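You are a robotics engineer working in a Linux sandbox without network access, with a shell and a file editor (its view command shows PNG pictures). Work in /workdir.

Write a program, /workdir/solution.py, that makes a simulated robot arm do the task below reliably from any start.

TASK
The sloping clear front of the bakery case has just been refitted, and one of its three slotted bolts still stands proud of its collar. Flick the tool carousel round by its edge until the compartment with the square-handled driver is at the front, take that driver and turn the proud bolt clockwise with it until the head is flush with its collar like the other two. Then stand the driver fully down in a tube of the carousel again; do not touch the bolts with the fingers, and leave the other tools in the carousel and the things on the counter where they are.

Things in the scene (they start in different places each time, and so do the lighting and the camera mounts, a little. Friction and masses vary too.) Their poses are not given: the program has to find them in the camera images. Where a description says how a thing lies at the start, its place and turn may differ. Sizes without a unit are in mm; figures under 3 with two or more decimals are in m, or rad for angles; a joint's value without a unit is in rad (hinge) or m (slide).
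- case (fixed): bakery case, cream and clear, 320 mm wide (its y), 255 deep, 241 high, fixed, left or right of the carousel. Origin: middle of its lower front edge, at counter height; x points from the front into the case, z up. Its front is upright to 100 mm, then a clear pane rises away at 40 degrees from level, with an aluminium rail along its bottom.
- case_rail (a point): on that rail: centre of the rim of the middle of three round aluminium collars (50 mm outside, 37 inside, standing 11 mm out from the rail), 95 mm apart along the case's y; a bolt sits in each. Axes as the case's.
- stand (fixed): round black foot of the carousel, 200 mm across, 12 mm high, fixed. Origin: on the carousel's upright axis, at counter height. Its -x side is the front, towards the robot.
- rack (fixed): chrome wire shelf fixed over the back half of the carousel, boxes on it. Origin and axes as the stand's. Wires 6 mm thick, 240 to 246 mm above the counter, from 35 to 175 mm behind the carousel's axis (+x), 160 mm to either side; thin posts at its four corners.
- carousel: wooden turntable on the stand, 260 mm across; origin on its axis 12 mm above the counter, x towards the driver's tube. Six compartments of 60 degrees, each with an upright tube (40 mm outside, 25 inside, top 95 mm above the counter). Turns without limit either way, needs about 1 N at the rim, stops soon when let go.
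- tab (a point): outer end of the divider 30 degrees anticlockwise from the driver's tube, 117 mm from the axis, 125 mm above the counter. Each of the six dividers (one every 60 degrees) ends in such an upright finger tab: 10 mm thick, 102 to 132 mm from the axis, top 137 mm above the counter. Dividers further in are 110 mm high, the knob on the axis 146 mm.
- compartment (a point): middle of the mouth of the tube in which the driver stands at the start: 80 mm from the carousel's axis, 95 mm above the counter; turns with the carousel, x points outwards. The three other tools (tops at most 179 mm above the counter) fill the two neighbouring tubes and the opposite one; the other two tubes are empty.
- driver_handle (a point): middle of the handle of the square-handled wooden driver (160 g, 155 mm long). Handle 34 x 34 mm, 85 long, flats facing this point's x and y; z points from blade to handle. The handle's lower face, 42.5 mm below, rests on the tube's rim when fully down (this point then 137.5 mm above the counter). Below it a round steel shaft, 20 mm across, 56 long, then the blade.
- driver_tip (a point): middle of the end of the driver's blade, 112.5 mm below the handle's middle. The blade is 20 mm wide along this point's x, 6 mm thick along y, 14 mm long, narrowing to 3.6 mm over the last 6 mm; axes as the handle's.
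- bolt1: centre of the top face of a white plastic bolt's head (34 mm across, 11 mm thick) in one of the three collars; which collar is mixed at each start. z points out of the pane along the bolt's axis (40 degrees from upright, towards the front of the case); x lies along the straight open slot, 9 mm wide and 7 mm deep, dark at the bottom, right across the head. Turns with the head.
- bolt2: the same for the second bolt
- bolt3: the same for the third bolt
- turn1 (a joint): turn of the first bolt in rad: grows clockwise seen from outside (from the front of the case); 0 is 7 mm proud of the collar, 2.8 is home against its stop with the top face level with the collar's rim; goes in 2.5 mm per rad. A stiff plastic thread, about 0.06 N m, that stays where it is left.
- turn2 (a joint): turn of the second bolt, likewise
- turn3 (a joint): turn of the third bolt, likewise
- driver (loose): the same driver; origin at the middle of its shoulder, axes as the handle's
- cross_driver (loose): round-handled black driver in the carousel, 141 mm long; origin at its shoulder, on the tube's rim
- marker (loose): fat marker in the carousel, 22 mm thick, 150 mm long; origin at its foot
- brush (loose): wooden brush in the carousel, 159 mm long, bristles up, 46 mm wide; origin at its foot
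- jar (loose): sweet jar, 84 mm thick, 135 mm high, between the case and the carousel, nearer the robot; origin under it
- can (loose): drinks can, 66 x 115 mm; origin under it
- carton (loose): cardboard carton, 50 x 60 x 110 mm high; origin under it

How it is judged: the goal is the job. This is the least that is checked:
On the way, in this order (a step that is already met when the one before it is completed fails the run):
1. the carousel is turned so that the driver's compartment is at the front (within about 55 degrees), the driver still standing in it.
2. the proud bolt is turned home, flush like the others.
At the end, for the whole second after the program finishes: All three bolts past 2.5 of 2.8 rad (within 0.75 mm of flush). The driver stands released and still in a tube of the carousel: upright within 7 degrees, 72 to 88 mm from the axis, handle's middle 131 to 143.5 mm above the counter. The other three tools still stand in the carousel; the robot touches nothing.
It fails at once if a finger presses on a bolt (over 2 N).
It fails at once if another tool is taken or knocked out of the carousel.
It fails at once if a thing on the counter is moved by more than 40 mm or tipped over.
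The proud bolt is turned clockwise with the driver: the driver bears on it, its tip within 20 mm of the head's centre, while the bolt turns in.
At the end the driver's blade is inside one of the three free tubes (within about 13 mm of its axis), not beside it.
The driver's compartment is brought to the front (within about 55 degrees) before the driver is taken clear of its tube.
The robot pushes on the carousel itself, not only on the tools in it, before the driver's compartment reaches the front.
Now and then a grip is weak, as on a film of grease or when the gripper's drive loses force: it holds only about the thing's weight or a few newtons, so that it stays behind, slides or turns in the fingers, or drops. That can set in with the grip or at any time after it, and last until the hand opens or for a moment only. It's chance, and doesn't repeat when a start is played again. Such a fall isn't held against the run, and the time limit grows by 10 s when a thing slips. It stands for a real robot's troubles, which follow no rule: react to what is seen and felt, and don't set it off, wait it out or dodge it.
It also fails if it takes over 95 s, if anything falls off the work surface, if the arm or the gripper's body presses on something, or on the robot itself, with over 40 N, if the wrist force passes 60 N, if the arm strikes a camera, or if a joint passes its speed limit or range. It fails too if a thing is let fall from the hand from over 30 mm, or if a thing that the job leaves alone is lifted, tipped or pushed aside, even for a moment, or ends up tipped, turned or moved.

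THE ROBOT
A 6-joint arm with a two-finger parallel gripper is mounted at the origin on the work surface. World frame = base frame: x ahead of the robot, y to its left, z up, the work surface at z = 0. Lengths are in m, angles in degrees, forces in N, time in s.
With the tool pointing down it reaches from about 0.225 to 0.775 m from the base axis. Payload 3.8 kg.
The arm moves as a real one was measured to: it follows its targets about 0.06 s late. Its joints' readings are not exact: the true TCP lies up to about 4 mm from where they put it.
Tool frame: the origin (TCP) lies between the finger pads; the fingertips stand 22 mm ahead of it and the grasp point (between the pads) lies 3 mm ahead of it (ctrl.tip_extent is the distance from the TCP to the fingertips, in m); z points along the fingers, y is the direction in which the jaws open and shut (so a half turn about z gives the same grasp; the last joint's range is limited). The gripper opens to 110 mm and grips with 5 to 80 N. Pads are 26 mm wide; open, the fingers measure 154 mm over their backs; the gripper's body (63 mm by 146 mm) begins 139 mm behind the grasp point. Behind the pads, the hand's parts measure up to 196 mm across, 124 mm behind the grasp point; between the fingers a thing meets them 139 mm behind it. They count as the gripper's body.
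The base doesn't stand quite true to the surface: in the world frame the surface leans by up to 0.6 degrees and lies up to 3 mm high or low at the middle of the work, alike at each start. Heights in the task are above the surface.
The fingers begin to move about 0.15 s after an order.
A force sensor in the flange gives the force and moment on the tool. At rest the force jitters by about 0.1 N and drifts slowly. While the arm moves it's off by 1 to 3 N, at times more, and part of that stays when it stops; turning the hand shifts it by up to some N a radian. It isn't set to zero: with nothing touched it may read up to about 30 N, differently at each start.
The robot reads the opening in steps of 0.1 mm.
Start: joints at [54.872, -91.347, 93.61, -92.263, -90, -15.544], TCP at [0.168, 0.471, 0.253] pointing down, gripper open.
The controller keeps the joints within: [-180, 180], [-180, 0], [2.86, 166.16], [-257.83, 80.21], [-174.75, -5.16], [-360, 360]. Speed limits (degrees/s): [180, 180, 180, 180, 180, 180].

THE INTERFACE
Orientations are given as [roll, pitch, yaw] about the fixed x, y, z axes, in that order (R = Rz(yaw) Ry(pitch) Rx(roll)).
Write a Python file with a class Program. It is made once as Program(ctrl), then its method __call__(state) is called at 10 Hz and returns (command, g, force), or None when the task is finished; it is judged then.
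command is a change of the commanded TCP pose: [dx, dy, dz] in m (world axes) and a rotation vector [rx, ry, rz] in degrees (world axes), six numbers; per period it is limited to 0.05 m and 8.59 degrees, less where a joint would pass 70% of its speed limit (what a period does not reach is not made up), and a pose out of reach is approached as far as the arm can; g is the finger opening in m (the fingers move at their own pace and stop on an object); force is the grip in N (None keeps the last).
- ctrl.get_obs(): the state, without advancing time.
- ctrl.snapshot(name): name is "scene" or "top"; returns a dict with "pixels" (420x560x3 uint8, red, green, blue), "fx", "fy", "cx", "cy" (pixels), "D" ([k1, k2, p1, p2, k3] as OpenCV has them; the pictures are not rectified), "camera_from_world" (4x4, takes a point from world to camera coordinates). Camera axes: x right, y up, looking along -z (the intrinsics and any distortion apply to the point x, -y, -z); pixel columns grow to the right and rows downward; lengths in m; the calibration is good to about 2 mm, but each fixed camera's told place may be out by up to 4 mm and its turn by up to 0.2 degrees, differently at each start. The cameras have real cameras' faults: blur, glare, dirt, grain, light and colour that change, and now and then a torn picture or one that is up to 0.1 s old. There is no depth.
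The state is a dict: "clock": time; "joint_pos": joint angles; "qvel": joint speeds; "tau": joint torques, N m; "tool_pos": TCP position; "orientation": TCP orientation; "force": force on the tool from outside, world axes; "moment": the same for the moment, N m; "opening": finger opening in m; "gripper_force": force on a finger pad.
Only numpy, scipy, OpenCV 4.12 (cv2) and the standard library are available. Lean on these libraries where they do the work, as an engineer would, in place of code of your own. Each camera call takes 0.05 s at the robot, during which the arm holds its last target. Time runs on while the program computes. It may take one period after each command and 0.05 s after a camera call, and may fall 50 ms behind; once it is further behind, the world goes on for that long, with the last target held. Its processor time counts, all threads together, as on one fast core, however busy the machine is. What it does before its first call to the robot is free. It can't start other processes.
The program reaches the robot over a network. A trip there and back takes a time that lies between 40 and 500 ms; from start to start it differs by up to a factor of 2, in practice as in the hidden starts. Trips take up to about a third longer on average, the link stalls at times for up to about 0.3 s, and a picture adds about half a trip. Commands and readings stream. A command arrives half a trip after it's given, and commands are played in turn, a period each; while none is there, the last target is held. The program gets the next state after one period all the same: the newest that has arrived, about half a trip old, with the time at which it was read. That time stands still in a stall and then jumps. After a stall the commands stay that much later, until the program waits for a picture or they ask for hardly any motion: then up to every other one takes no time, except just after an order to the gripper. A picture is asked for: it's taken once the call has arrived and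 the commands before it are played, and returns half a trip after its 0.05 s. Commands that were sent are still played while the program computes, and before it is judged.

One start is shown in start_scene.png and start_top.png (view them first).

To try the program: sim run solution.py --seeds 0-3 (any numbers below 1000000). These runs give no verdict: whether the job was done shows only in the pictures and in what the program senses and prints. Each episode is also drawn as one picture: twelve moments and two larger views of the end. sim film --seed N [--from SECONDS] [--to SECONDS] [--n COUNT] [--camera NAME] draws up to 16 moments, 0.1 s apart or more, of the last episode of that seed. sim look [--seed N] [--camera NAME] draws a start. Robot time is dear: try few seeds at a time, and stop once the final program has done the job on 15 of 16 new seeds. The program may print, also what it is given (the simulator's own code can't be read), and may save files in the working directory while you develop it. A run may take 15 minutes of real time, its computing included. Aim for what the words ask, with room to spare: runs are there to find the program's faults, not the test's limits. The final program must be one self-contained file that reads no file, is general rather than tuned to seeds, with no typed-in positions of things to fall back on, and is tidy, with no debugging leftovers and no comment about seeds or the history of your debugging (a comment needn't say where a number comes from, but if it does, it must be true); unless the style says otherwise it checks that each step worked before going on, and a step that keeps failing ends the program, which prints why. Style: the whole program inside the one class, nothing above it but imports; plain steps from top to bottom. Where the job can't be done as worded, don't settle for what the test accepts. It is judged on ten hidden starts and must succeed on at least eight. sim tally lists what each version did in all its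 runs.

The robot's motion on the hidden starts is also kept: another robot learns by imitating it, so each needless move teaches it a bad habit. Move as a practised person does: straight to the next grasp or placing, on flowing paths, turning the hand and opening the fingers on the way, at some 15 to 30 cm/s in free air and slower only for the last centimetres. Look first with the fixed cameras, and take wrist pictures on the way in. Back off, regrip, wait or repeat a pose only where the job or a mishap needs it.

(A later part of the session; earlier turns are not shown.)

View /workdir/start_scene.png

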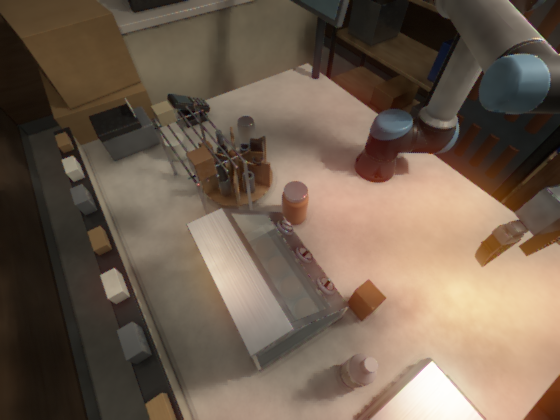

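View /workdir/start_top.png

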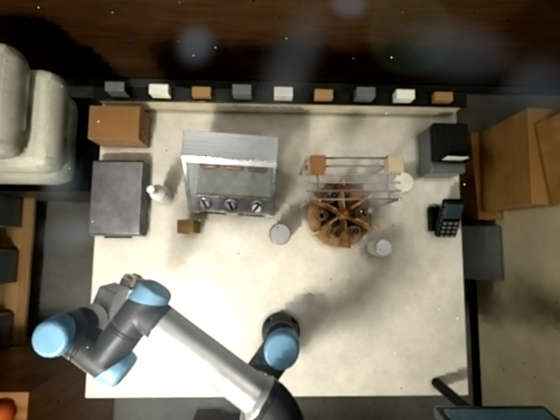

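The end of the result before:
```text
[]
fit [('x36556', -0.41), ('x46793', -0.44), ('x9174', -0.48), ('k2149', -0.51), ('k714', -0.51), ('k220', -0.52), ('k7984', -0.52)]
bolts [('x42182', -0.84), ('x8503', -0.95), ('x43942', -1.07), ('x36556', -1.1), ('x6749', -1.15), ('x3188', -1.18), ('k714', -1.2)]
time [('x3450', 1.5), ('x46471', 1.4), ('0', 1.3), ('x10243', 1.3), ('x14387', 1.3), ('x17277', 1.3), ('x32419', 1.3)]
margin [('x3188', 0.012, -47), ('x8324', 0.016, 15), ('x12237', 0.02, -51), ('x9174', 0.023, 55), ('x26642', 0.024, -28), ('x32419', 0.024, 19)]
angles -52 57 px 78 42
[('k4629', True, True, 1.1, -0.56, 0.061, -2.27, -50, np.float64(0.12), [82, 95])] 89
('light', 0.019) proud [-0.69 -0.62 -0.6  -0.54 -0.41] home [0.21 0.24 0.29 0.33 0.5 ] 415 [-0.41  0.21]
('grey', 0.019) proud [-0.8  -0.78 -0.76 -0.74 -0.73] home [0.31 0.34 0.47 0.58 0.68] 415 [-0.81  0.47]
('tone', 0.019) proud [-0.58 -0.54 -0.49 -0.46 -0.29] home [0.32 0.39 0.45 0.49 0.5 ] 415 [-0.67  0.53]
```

```bash
cd /workdir && sim run solution.py --seeds 411,415 | grep -v drawn; cat > inject.py <<'E'

# fault injection: the first turn happens in the air
_Dev=Program
class Program(_Dev):
    fault=True
    def find_slot(s,legs):
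        if s.fault:
            s.fault=False
            yield from s.glide([(*s.at_bolt(0.02),0.15)]); yield from s.settle(); s.free=s.state
            return True
        return (yield from super().find_slot(legs))
E
cat solution.py hooks.py inject.py > inj.py; sim run inj.py --seeds 415
```

```text
seed 411: ran (32.98 s, 2.39 s of it while the program computed)
  peaks (forces smoothed over 0.04 s; joint_speed as a share of its limit): {'wrist_N': 20.56, 'joint_speed': 0.61}
  printed:
    Done: the bolt is flush and the driver stands in its tube.
seed 415: ran (30.7 s, 2.04 s of it while the program computed)
  peaks (forces smoothed over 0.04 s; joint_speed as a share of its limit): {'wrist_N': 16.54, 'joint_speed': 0.54}
  printed:
    Done: the bolt is flush and the driver stands in its tube.
2 run
seed 415: ran (39.57 s, 2.31 s of it while the program computed)
  peaks (forces smoothed over 0.04 s; joint_speed as a share of its limit): {'wrist_N': 21.38, 'joint_speed': 0.54}
  printed:
    0.0 find_carousel 1.38s [0.5747 0.179 ] [34.3  0.7] 
    0.0 find_bolts 0.58s [ 0.6024 -0.2597  0.134 ] 0.1753
    6.6 check_carousel 0.50s [177.7   0.7] [178.6   0.7] [0.001  0.0011] -20.2471 True
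    12.8 find_tip 0.38s [ 2.3 -1.1  0.8] [ -0.7 115. ] -1.5 cross False False open 31.9
    19.7 find_tip 0.78s [ 2.9 -1.5  0. ] [ -7.3 113.6] 1.7 cross False False open 31.9
    19.7 check_bolt 0.03s 0.1806
    29.9 find_tip 0.32s [ 1.  -2.2  0.4] [ -5.5 114.9] -0.1 cross False False open 31.9
    29.9 check_bolt 0.02s 2.827
    37.8 check_carousel 0.30s [178.6   0.7] [178.7   0.7] [-0.001   0.0038] -18.1059 True
    Done: the bolt is flush and the driver stands in its tube.
    log k7449
seed 415 drawn, picture: /workdir/pics/film_131_415.png
1 run
```

```bash
cd /workdir && sim run solution.py --seeds 500-507 | grep -v "drawn\|printed"
```

```text
seed 500: ran (32.42 s, 2.18 s of it while the program computed)
  peaks (forces smoothed over 0.04 s; joint_speed as a share of its limit): {'wrist_N': 20.09, 'joint_speed': 0.54}
    Done: the bolt is flush and the driver stands in its tube.
seed 501: ran (33.59 s, 2.1 s of it while the program computed)
  peaks (forces smoothed over 0.04 s; joint_speed as a share of its limit): {'wrist_N': 23.28, 'joint_speed': 0.57}
    Done: the bolt is flush and the driver stands in its tube.
seed 502: ran (42.13 s, 2.47 s of it while the program computed)
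  peaks (forces smoothed over 0.04 s; joint_speed as a share of its limit): {'wrist_N': 17.31, 'joint_speed': 0.54}
    Done: the bolt is flush and the driver stands in its tube.
seed 503: ran (36.24 s, 2.24 s of it while the program computed)
  peaks (forces smoothed over 0.04 s; joint_speed as a share of its limit): {'wrist_N': 14.12, 'joint_speed': 0.6}
    Done: the bolt is flush and the driver stands in its tube.
seed 504: ran (57.77 s, 3.07 s of it while the program computed)
  peaks (forces smoothed over 0.04 s; joint_speed as a share of its limit): {'wrist_N': 16.52, 'joint_speed': 0.58}
    Done: the bolt is flush and the driver stands in its tube.
seed 505: ran (36.05 s, 2.05 s of it while the program computed)
  peaks (forces smoothed over 0.04 s; joint_speed as a share of its limit): {'wrist_N': 12.79, 'joint_speed': 0.61}
    Done: the bolt is flush and the driver stands in its tube.
seed 506: ran (34.09 s, 2.44 s of it while the program computed)
  peaks (forces smoothed over 0.04 s; joint_speed as a share of its limit): {'wrist_N': 20.58, 'joint_speed': 0.6}
    Done: the bolt is flush and the driver stands in its tube.
seed 507: ran (30.57 s, 2.04 s of it while the program computed)
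  peaks (forces smoothed over 0.04 s; joint_speed as a share of its limit): {'wrist_N': 15.43, 'joint_speed': 0.6}
    Done: the bolt is flush and the driver stands in its tube.
8 run
```

```bash
cd /workdir && sim run solution.py --seeds 508-515 | grep -v "drawn\|printed"; sim tally | tail -3; sim film --seed 504 --from 10 --to 42 --n 16; sim film --seed 502 --from 8 --to 38 --n 16
```

```text
seed 508: ran (47.56 s, 2.87 s of it while the program computed)
  peaks (forces smoothed over 0.04 s; joint_speed as a share of its limit): {'wrist_N': 21.75, 'joint_speed': 0.56}
    Stopped: the driver does not go into its tube
seed 509: ran (31.34 s, 1.85 s of it while the program computed)
  peaks (forces smoothed over 0.04 s; joint_speed as a share of its limit): {'wrist_N': 16.68, 'joint_speed': 0.54}
    Done: the bolt is flush and the driver stands in its tube.
seed 510: ran (31.02 s, 2.02 s of it while the program computed)
  peaks (forces smoothed over 0.04 s; joint_speed as a share of its limit): {'wrist_N': 14.36, 'joint_speed': 0.6}
    Done: the bolt is flush and the driver stands in its tube.
seed 511: ran (34.55 s, 2.35 s of it while the program computed)
  peaks (forces smoothed over 0.04 s; joint_speed as a share of its limit): {'wrist_N': 25.17, 'joint_speed': 0.6}
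    Done: the bolt is flush and the driver stands in its tube.
seed 512: ran (30.54 s, 2.07 s of it while the program computed)
  peaks (forces smoothed over 0.04 s; joint_speed as a share of its limit): {'wrist_N': 22.44, 'joint_speed': 0.55}
    Done: the bolt is flush and the driver stands in its tube.
seed 513: ran (32.02 s, 2.53 s of it while the program computed)
  peaks (forces smoothed over 0.04 s; joint_speed as a share of its limit): {'wrist_N': 14.45, 'joint_speed': 0.56}
    Done: the bolt is flush and the driver stands in its tube.
seed 514: ran (33.48 s, 2.0 s of it while the program computed)
  peaks (forces smoothed over 0.04 s; joint_speed as a share of its limit): {'wrist_N': 22.4, 'joint_speed': 0.6}
    Done: the bolt is flush and the driver stands in its tube.
seed 515: ran (33.94 s, 2.17 s of it while the program computed)
  peaks (forces smoothed over 0.04 s; joint_speed as a share of its limit): {'wrist_N': 20.03, 'joint_speed': 0.6}
    Done: the bolt is flush and the driver stands in its tube.
8 run
version 17, solution.py: 16 runs, on seeds 400-415; peak wrist force 26 N, highest fall 0 mm, largest shift of a thing to be left alone 0 mm
version 18, solution.py as it stands: 18 runs, on seeds 411,415,500-515; peak wrist force 25 N, highest fall 0 mm, largest shift of a thing to be left alone 0 mm
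version 19, inj.py: 1 runs, on seeds 415; peak wrist force 21 N, highest fall 0 mm, largest shift of a thing to be left alone 0 mm
picture: /workdir/pics/part_5_504.png
picture: /workdir/pics/part_6_502.png
```

```bash
cd /workdir && cp pics/film_*_508.png t.png; sim film --seed 508 --from 10 --to 40 --n 16; cp $(ls -t pics/part*508.png | head -1) t2.png
```

View /workdir/t.png

View /workdir/t2.png

View /workdir/pics/part_5_504.png

View /workdir/pics/part_6_502.png

```text
picture: /workdir/pics/part_7_508.png
```

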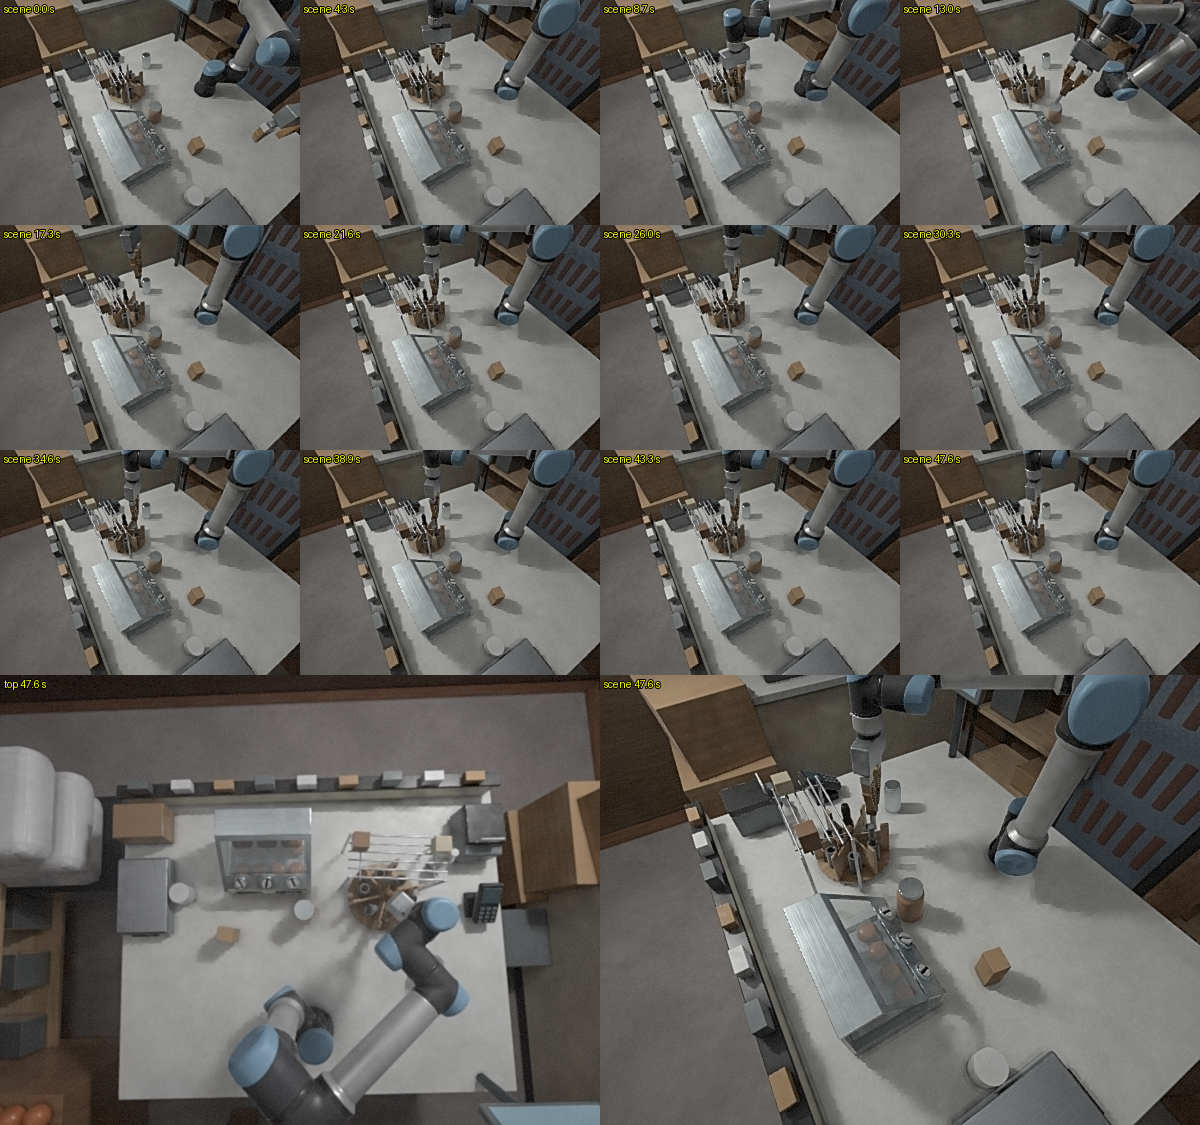

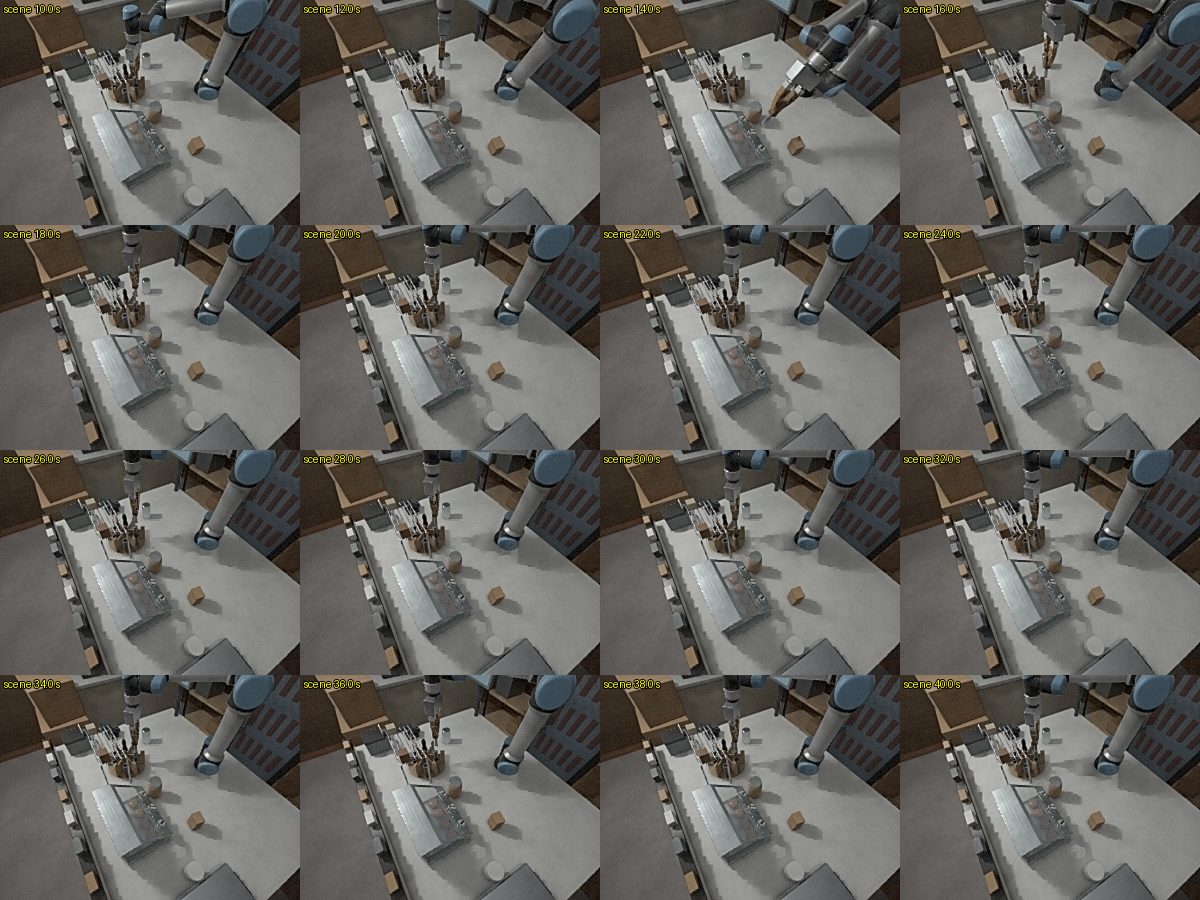

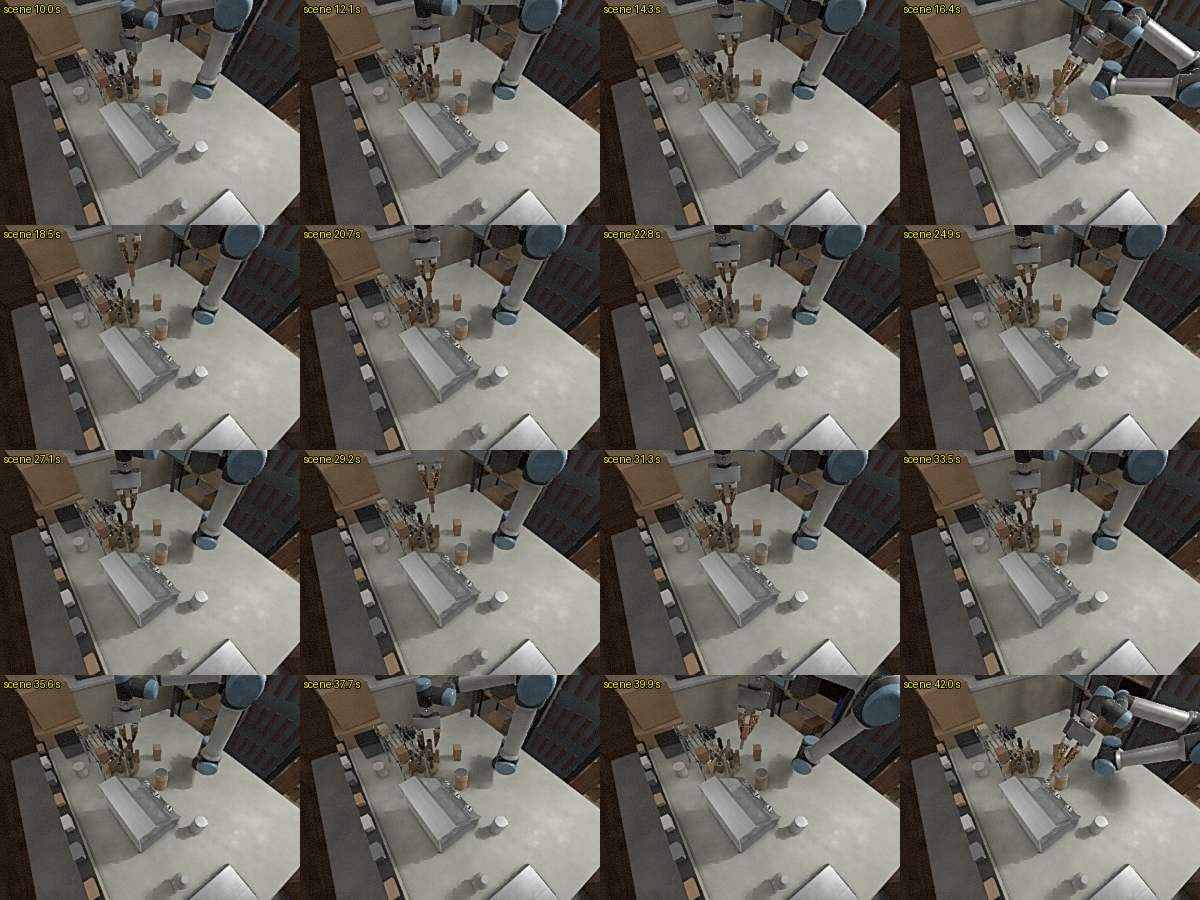

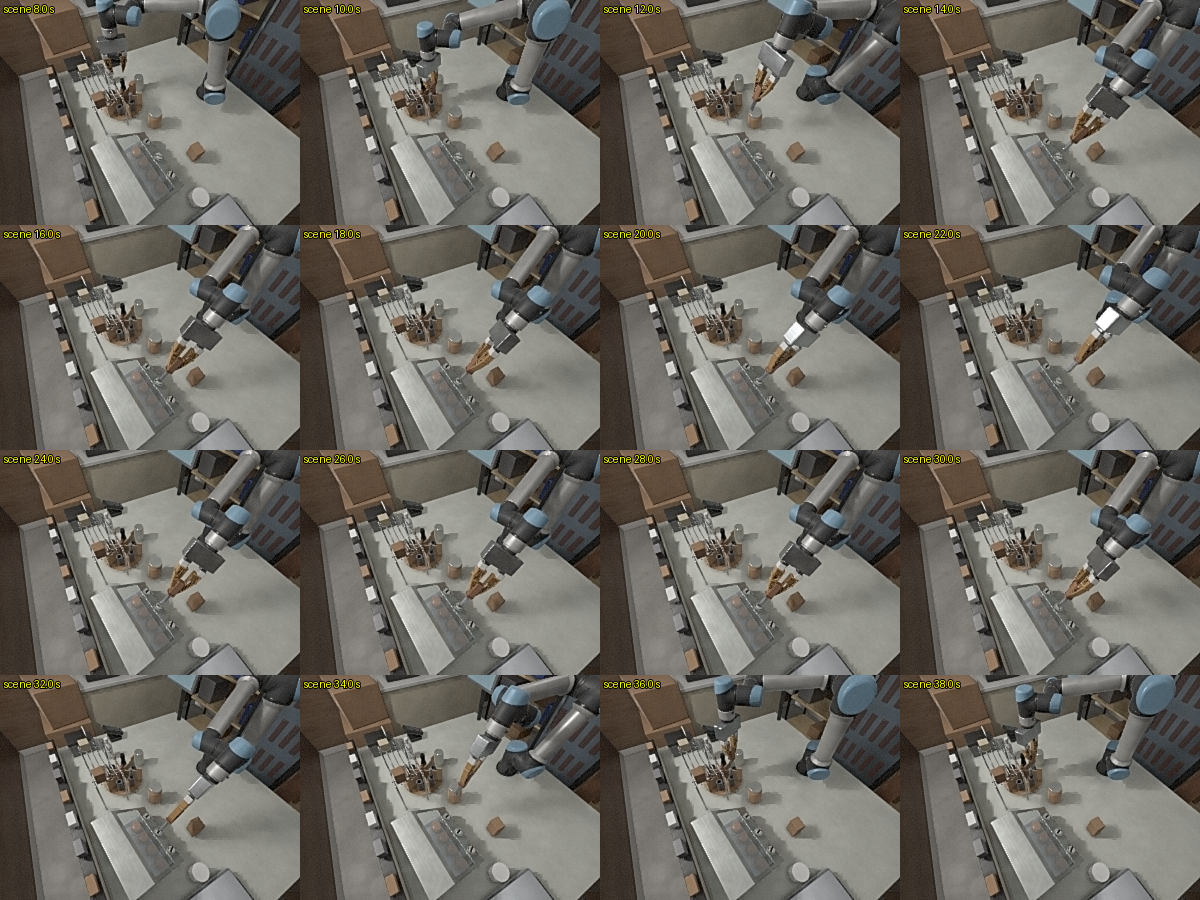

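```bash
cd /workdir && sim film --seed 508 --from 8.5 --to 23.5 --n 16 >/dev/null; python - <<'E'
import cv2,numpy as np,glob,os
a=cv2.imread(max(glob.glob('pics/part_*508.png'),key=os.path.getmtime))
t=[cv2.resize(a[r*225+20:r*225+130,c*300+95:c*300+205],(330,330),interpolation=cv2.INTER_CUBIC) for r in range(4) for c in range(4)]
cv2.imwrite('z508.png',np.vstack([np.hstack(t[i:i+4]) for i in range(0,16,4)]))
T=[]
for s in range(500,516):
    a=cv2.imread(max(glob.glob(f'pics/film_*_{s}.png'),key=os.path.getmtime))
    t=cv2.resize(a[750:1050,710:1010],(450,450),interpolation=cv2.INTER_CUBIC); cv2.putText(t,str(s),(5,20),0,.7,(0,255,255),2); T.append(t)
cv2.imwrite('ends.png',np.vstack([np.hstack(T[i:i+4]) for i in range(0,16,4)]))
E
grep -n "seed\|debug\|open(\|print(" solution.py; head -6 solution.py; wc -l solution.py
```

View /workdir/z508.png

View /workdir/ends.png

```text
46:            print("Stopped:", why)
63:                print("The driver slipped out of the fingers.")
68:                print("Done: the bolt is flush and the driver stands in its tube.")
import cv2
import numpy as np
from scipy.spatial.transform import Rotation, Slerp


class Program:
850 solution.py
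```

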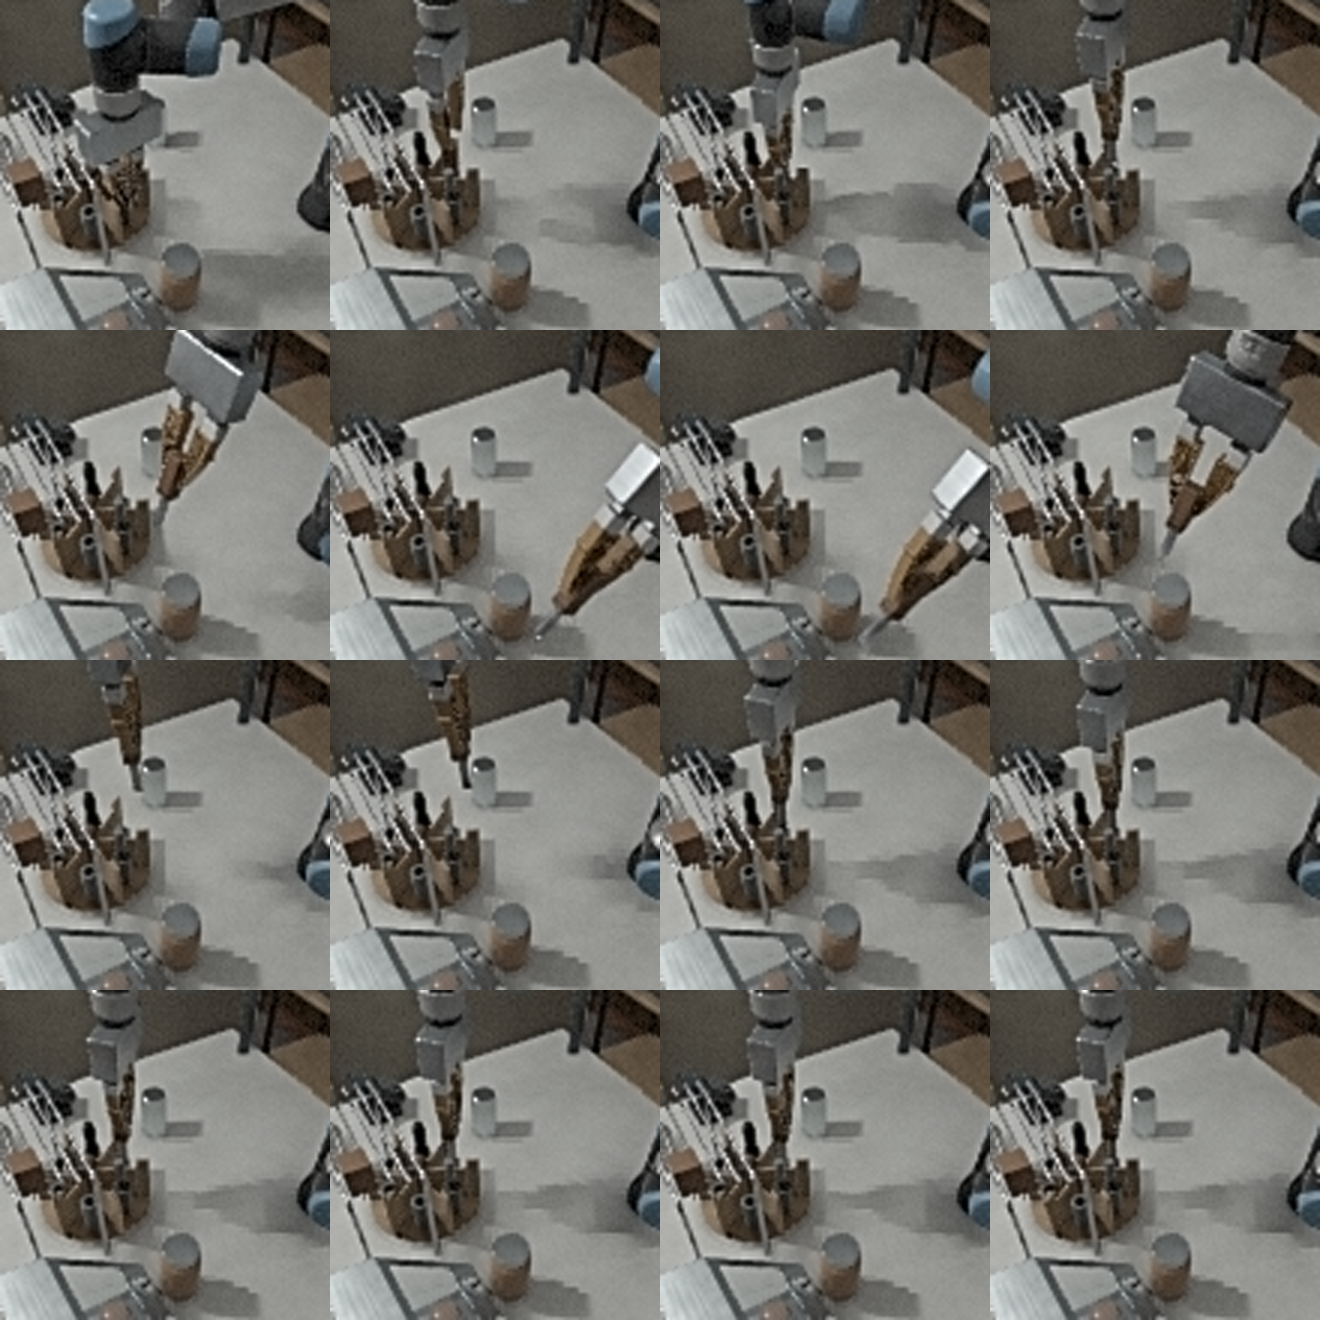

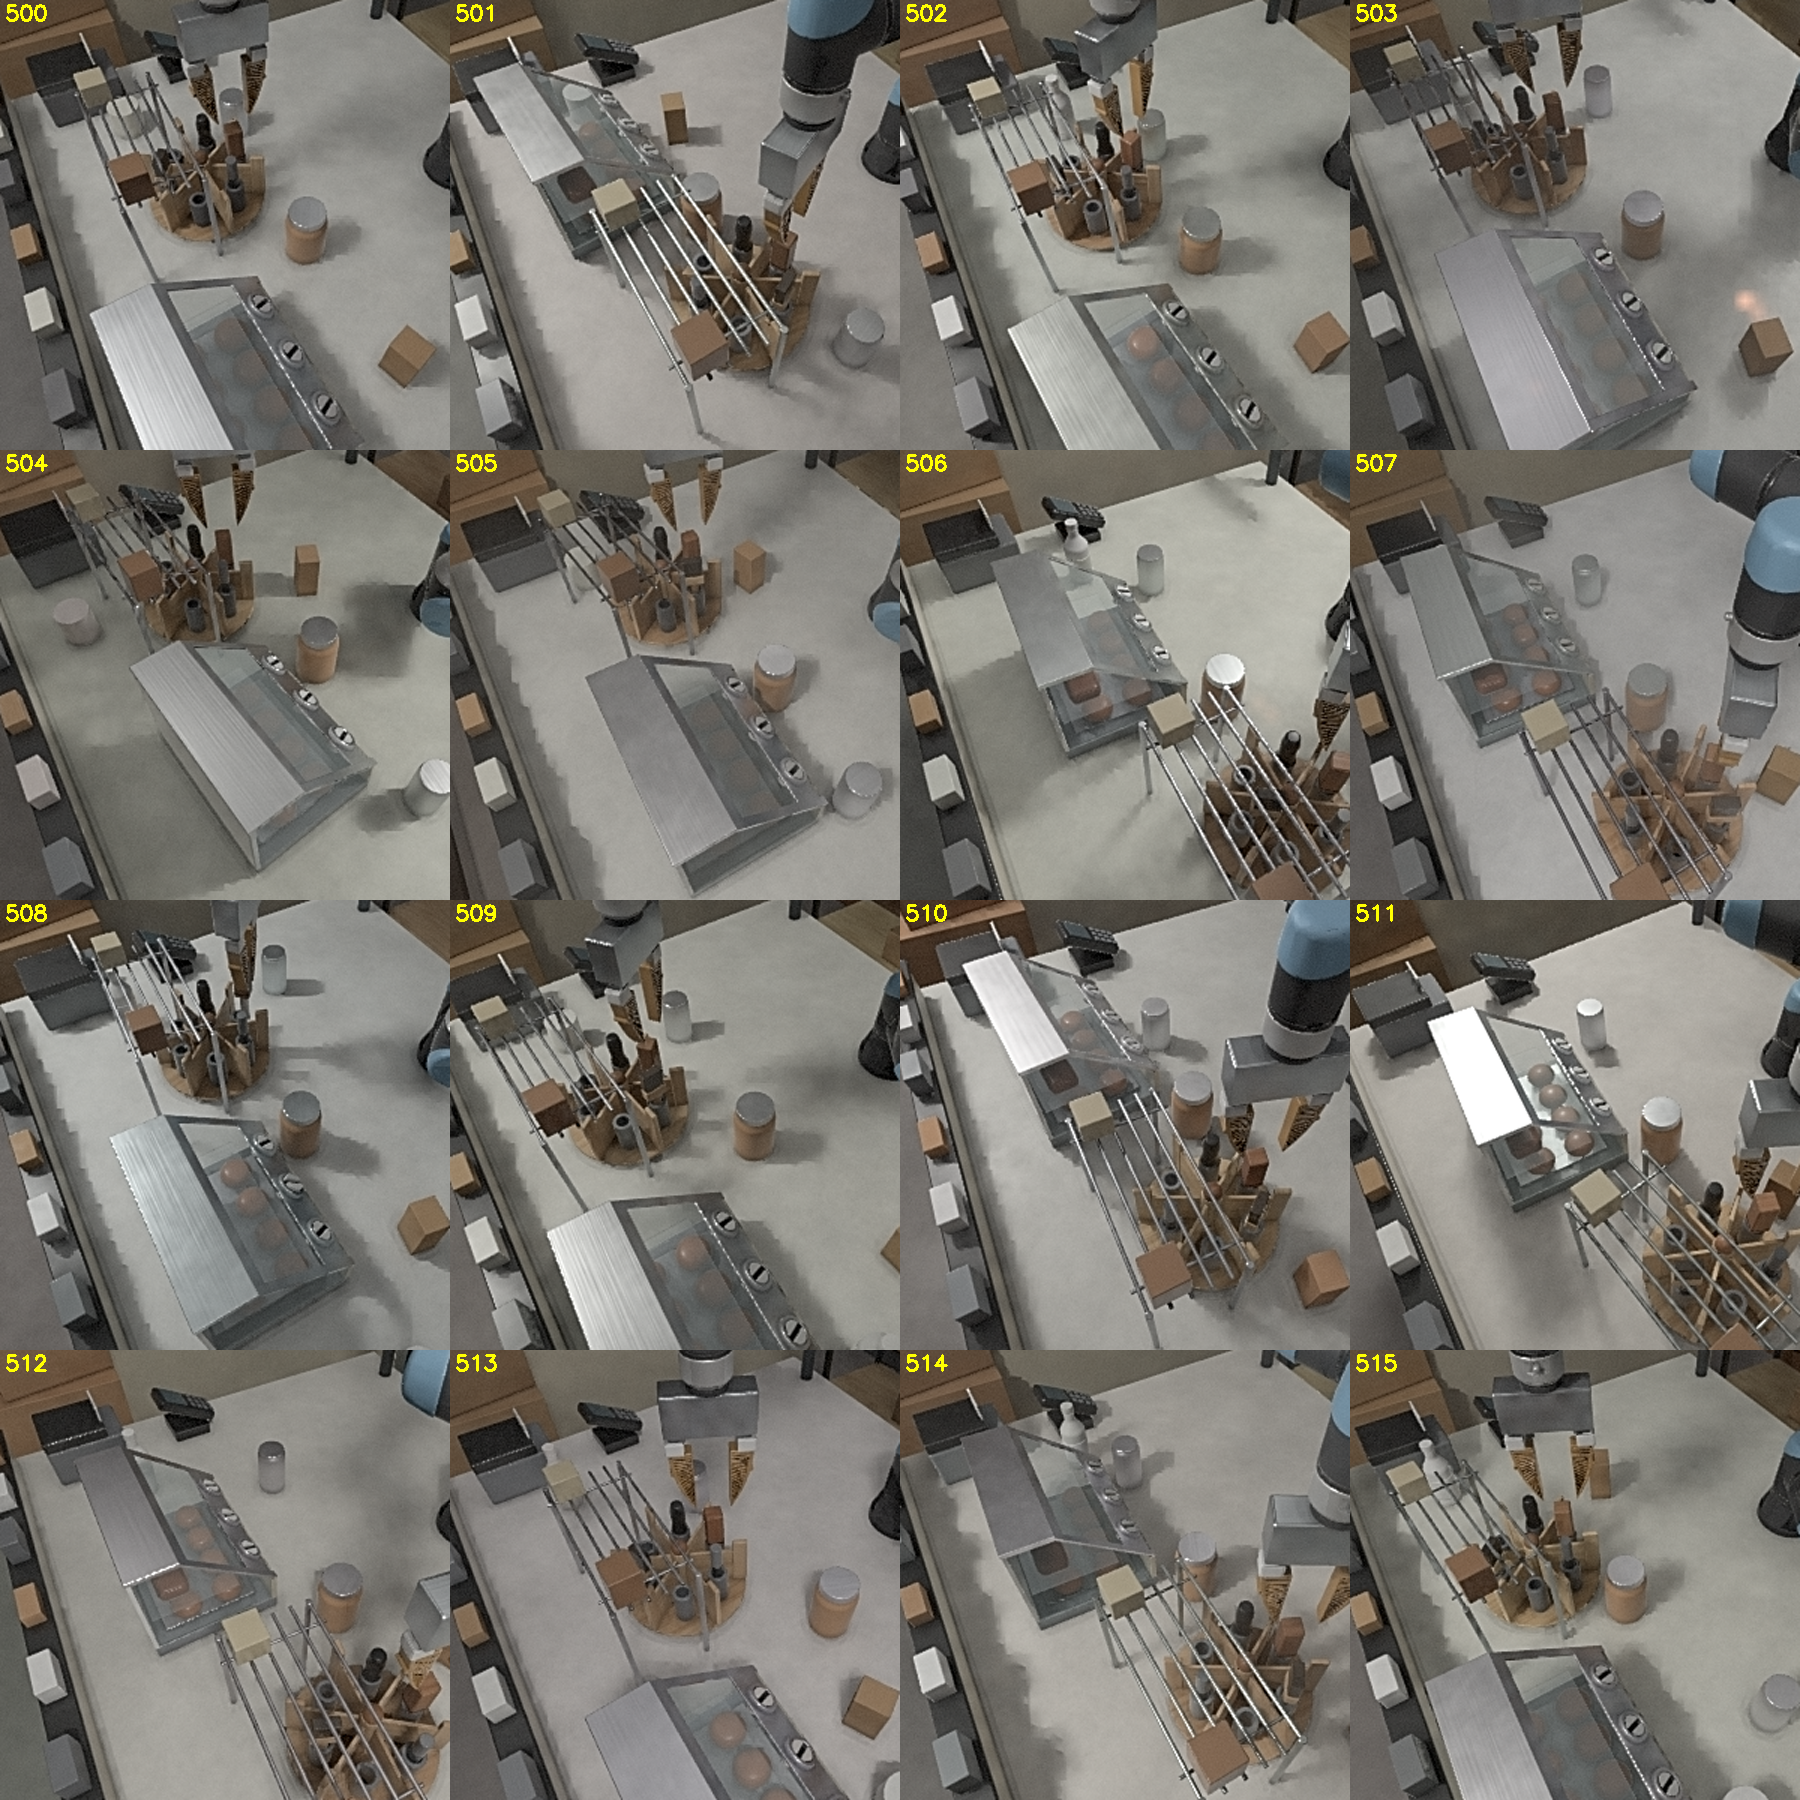

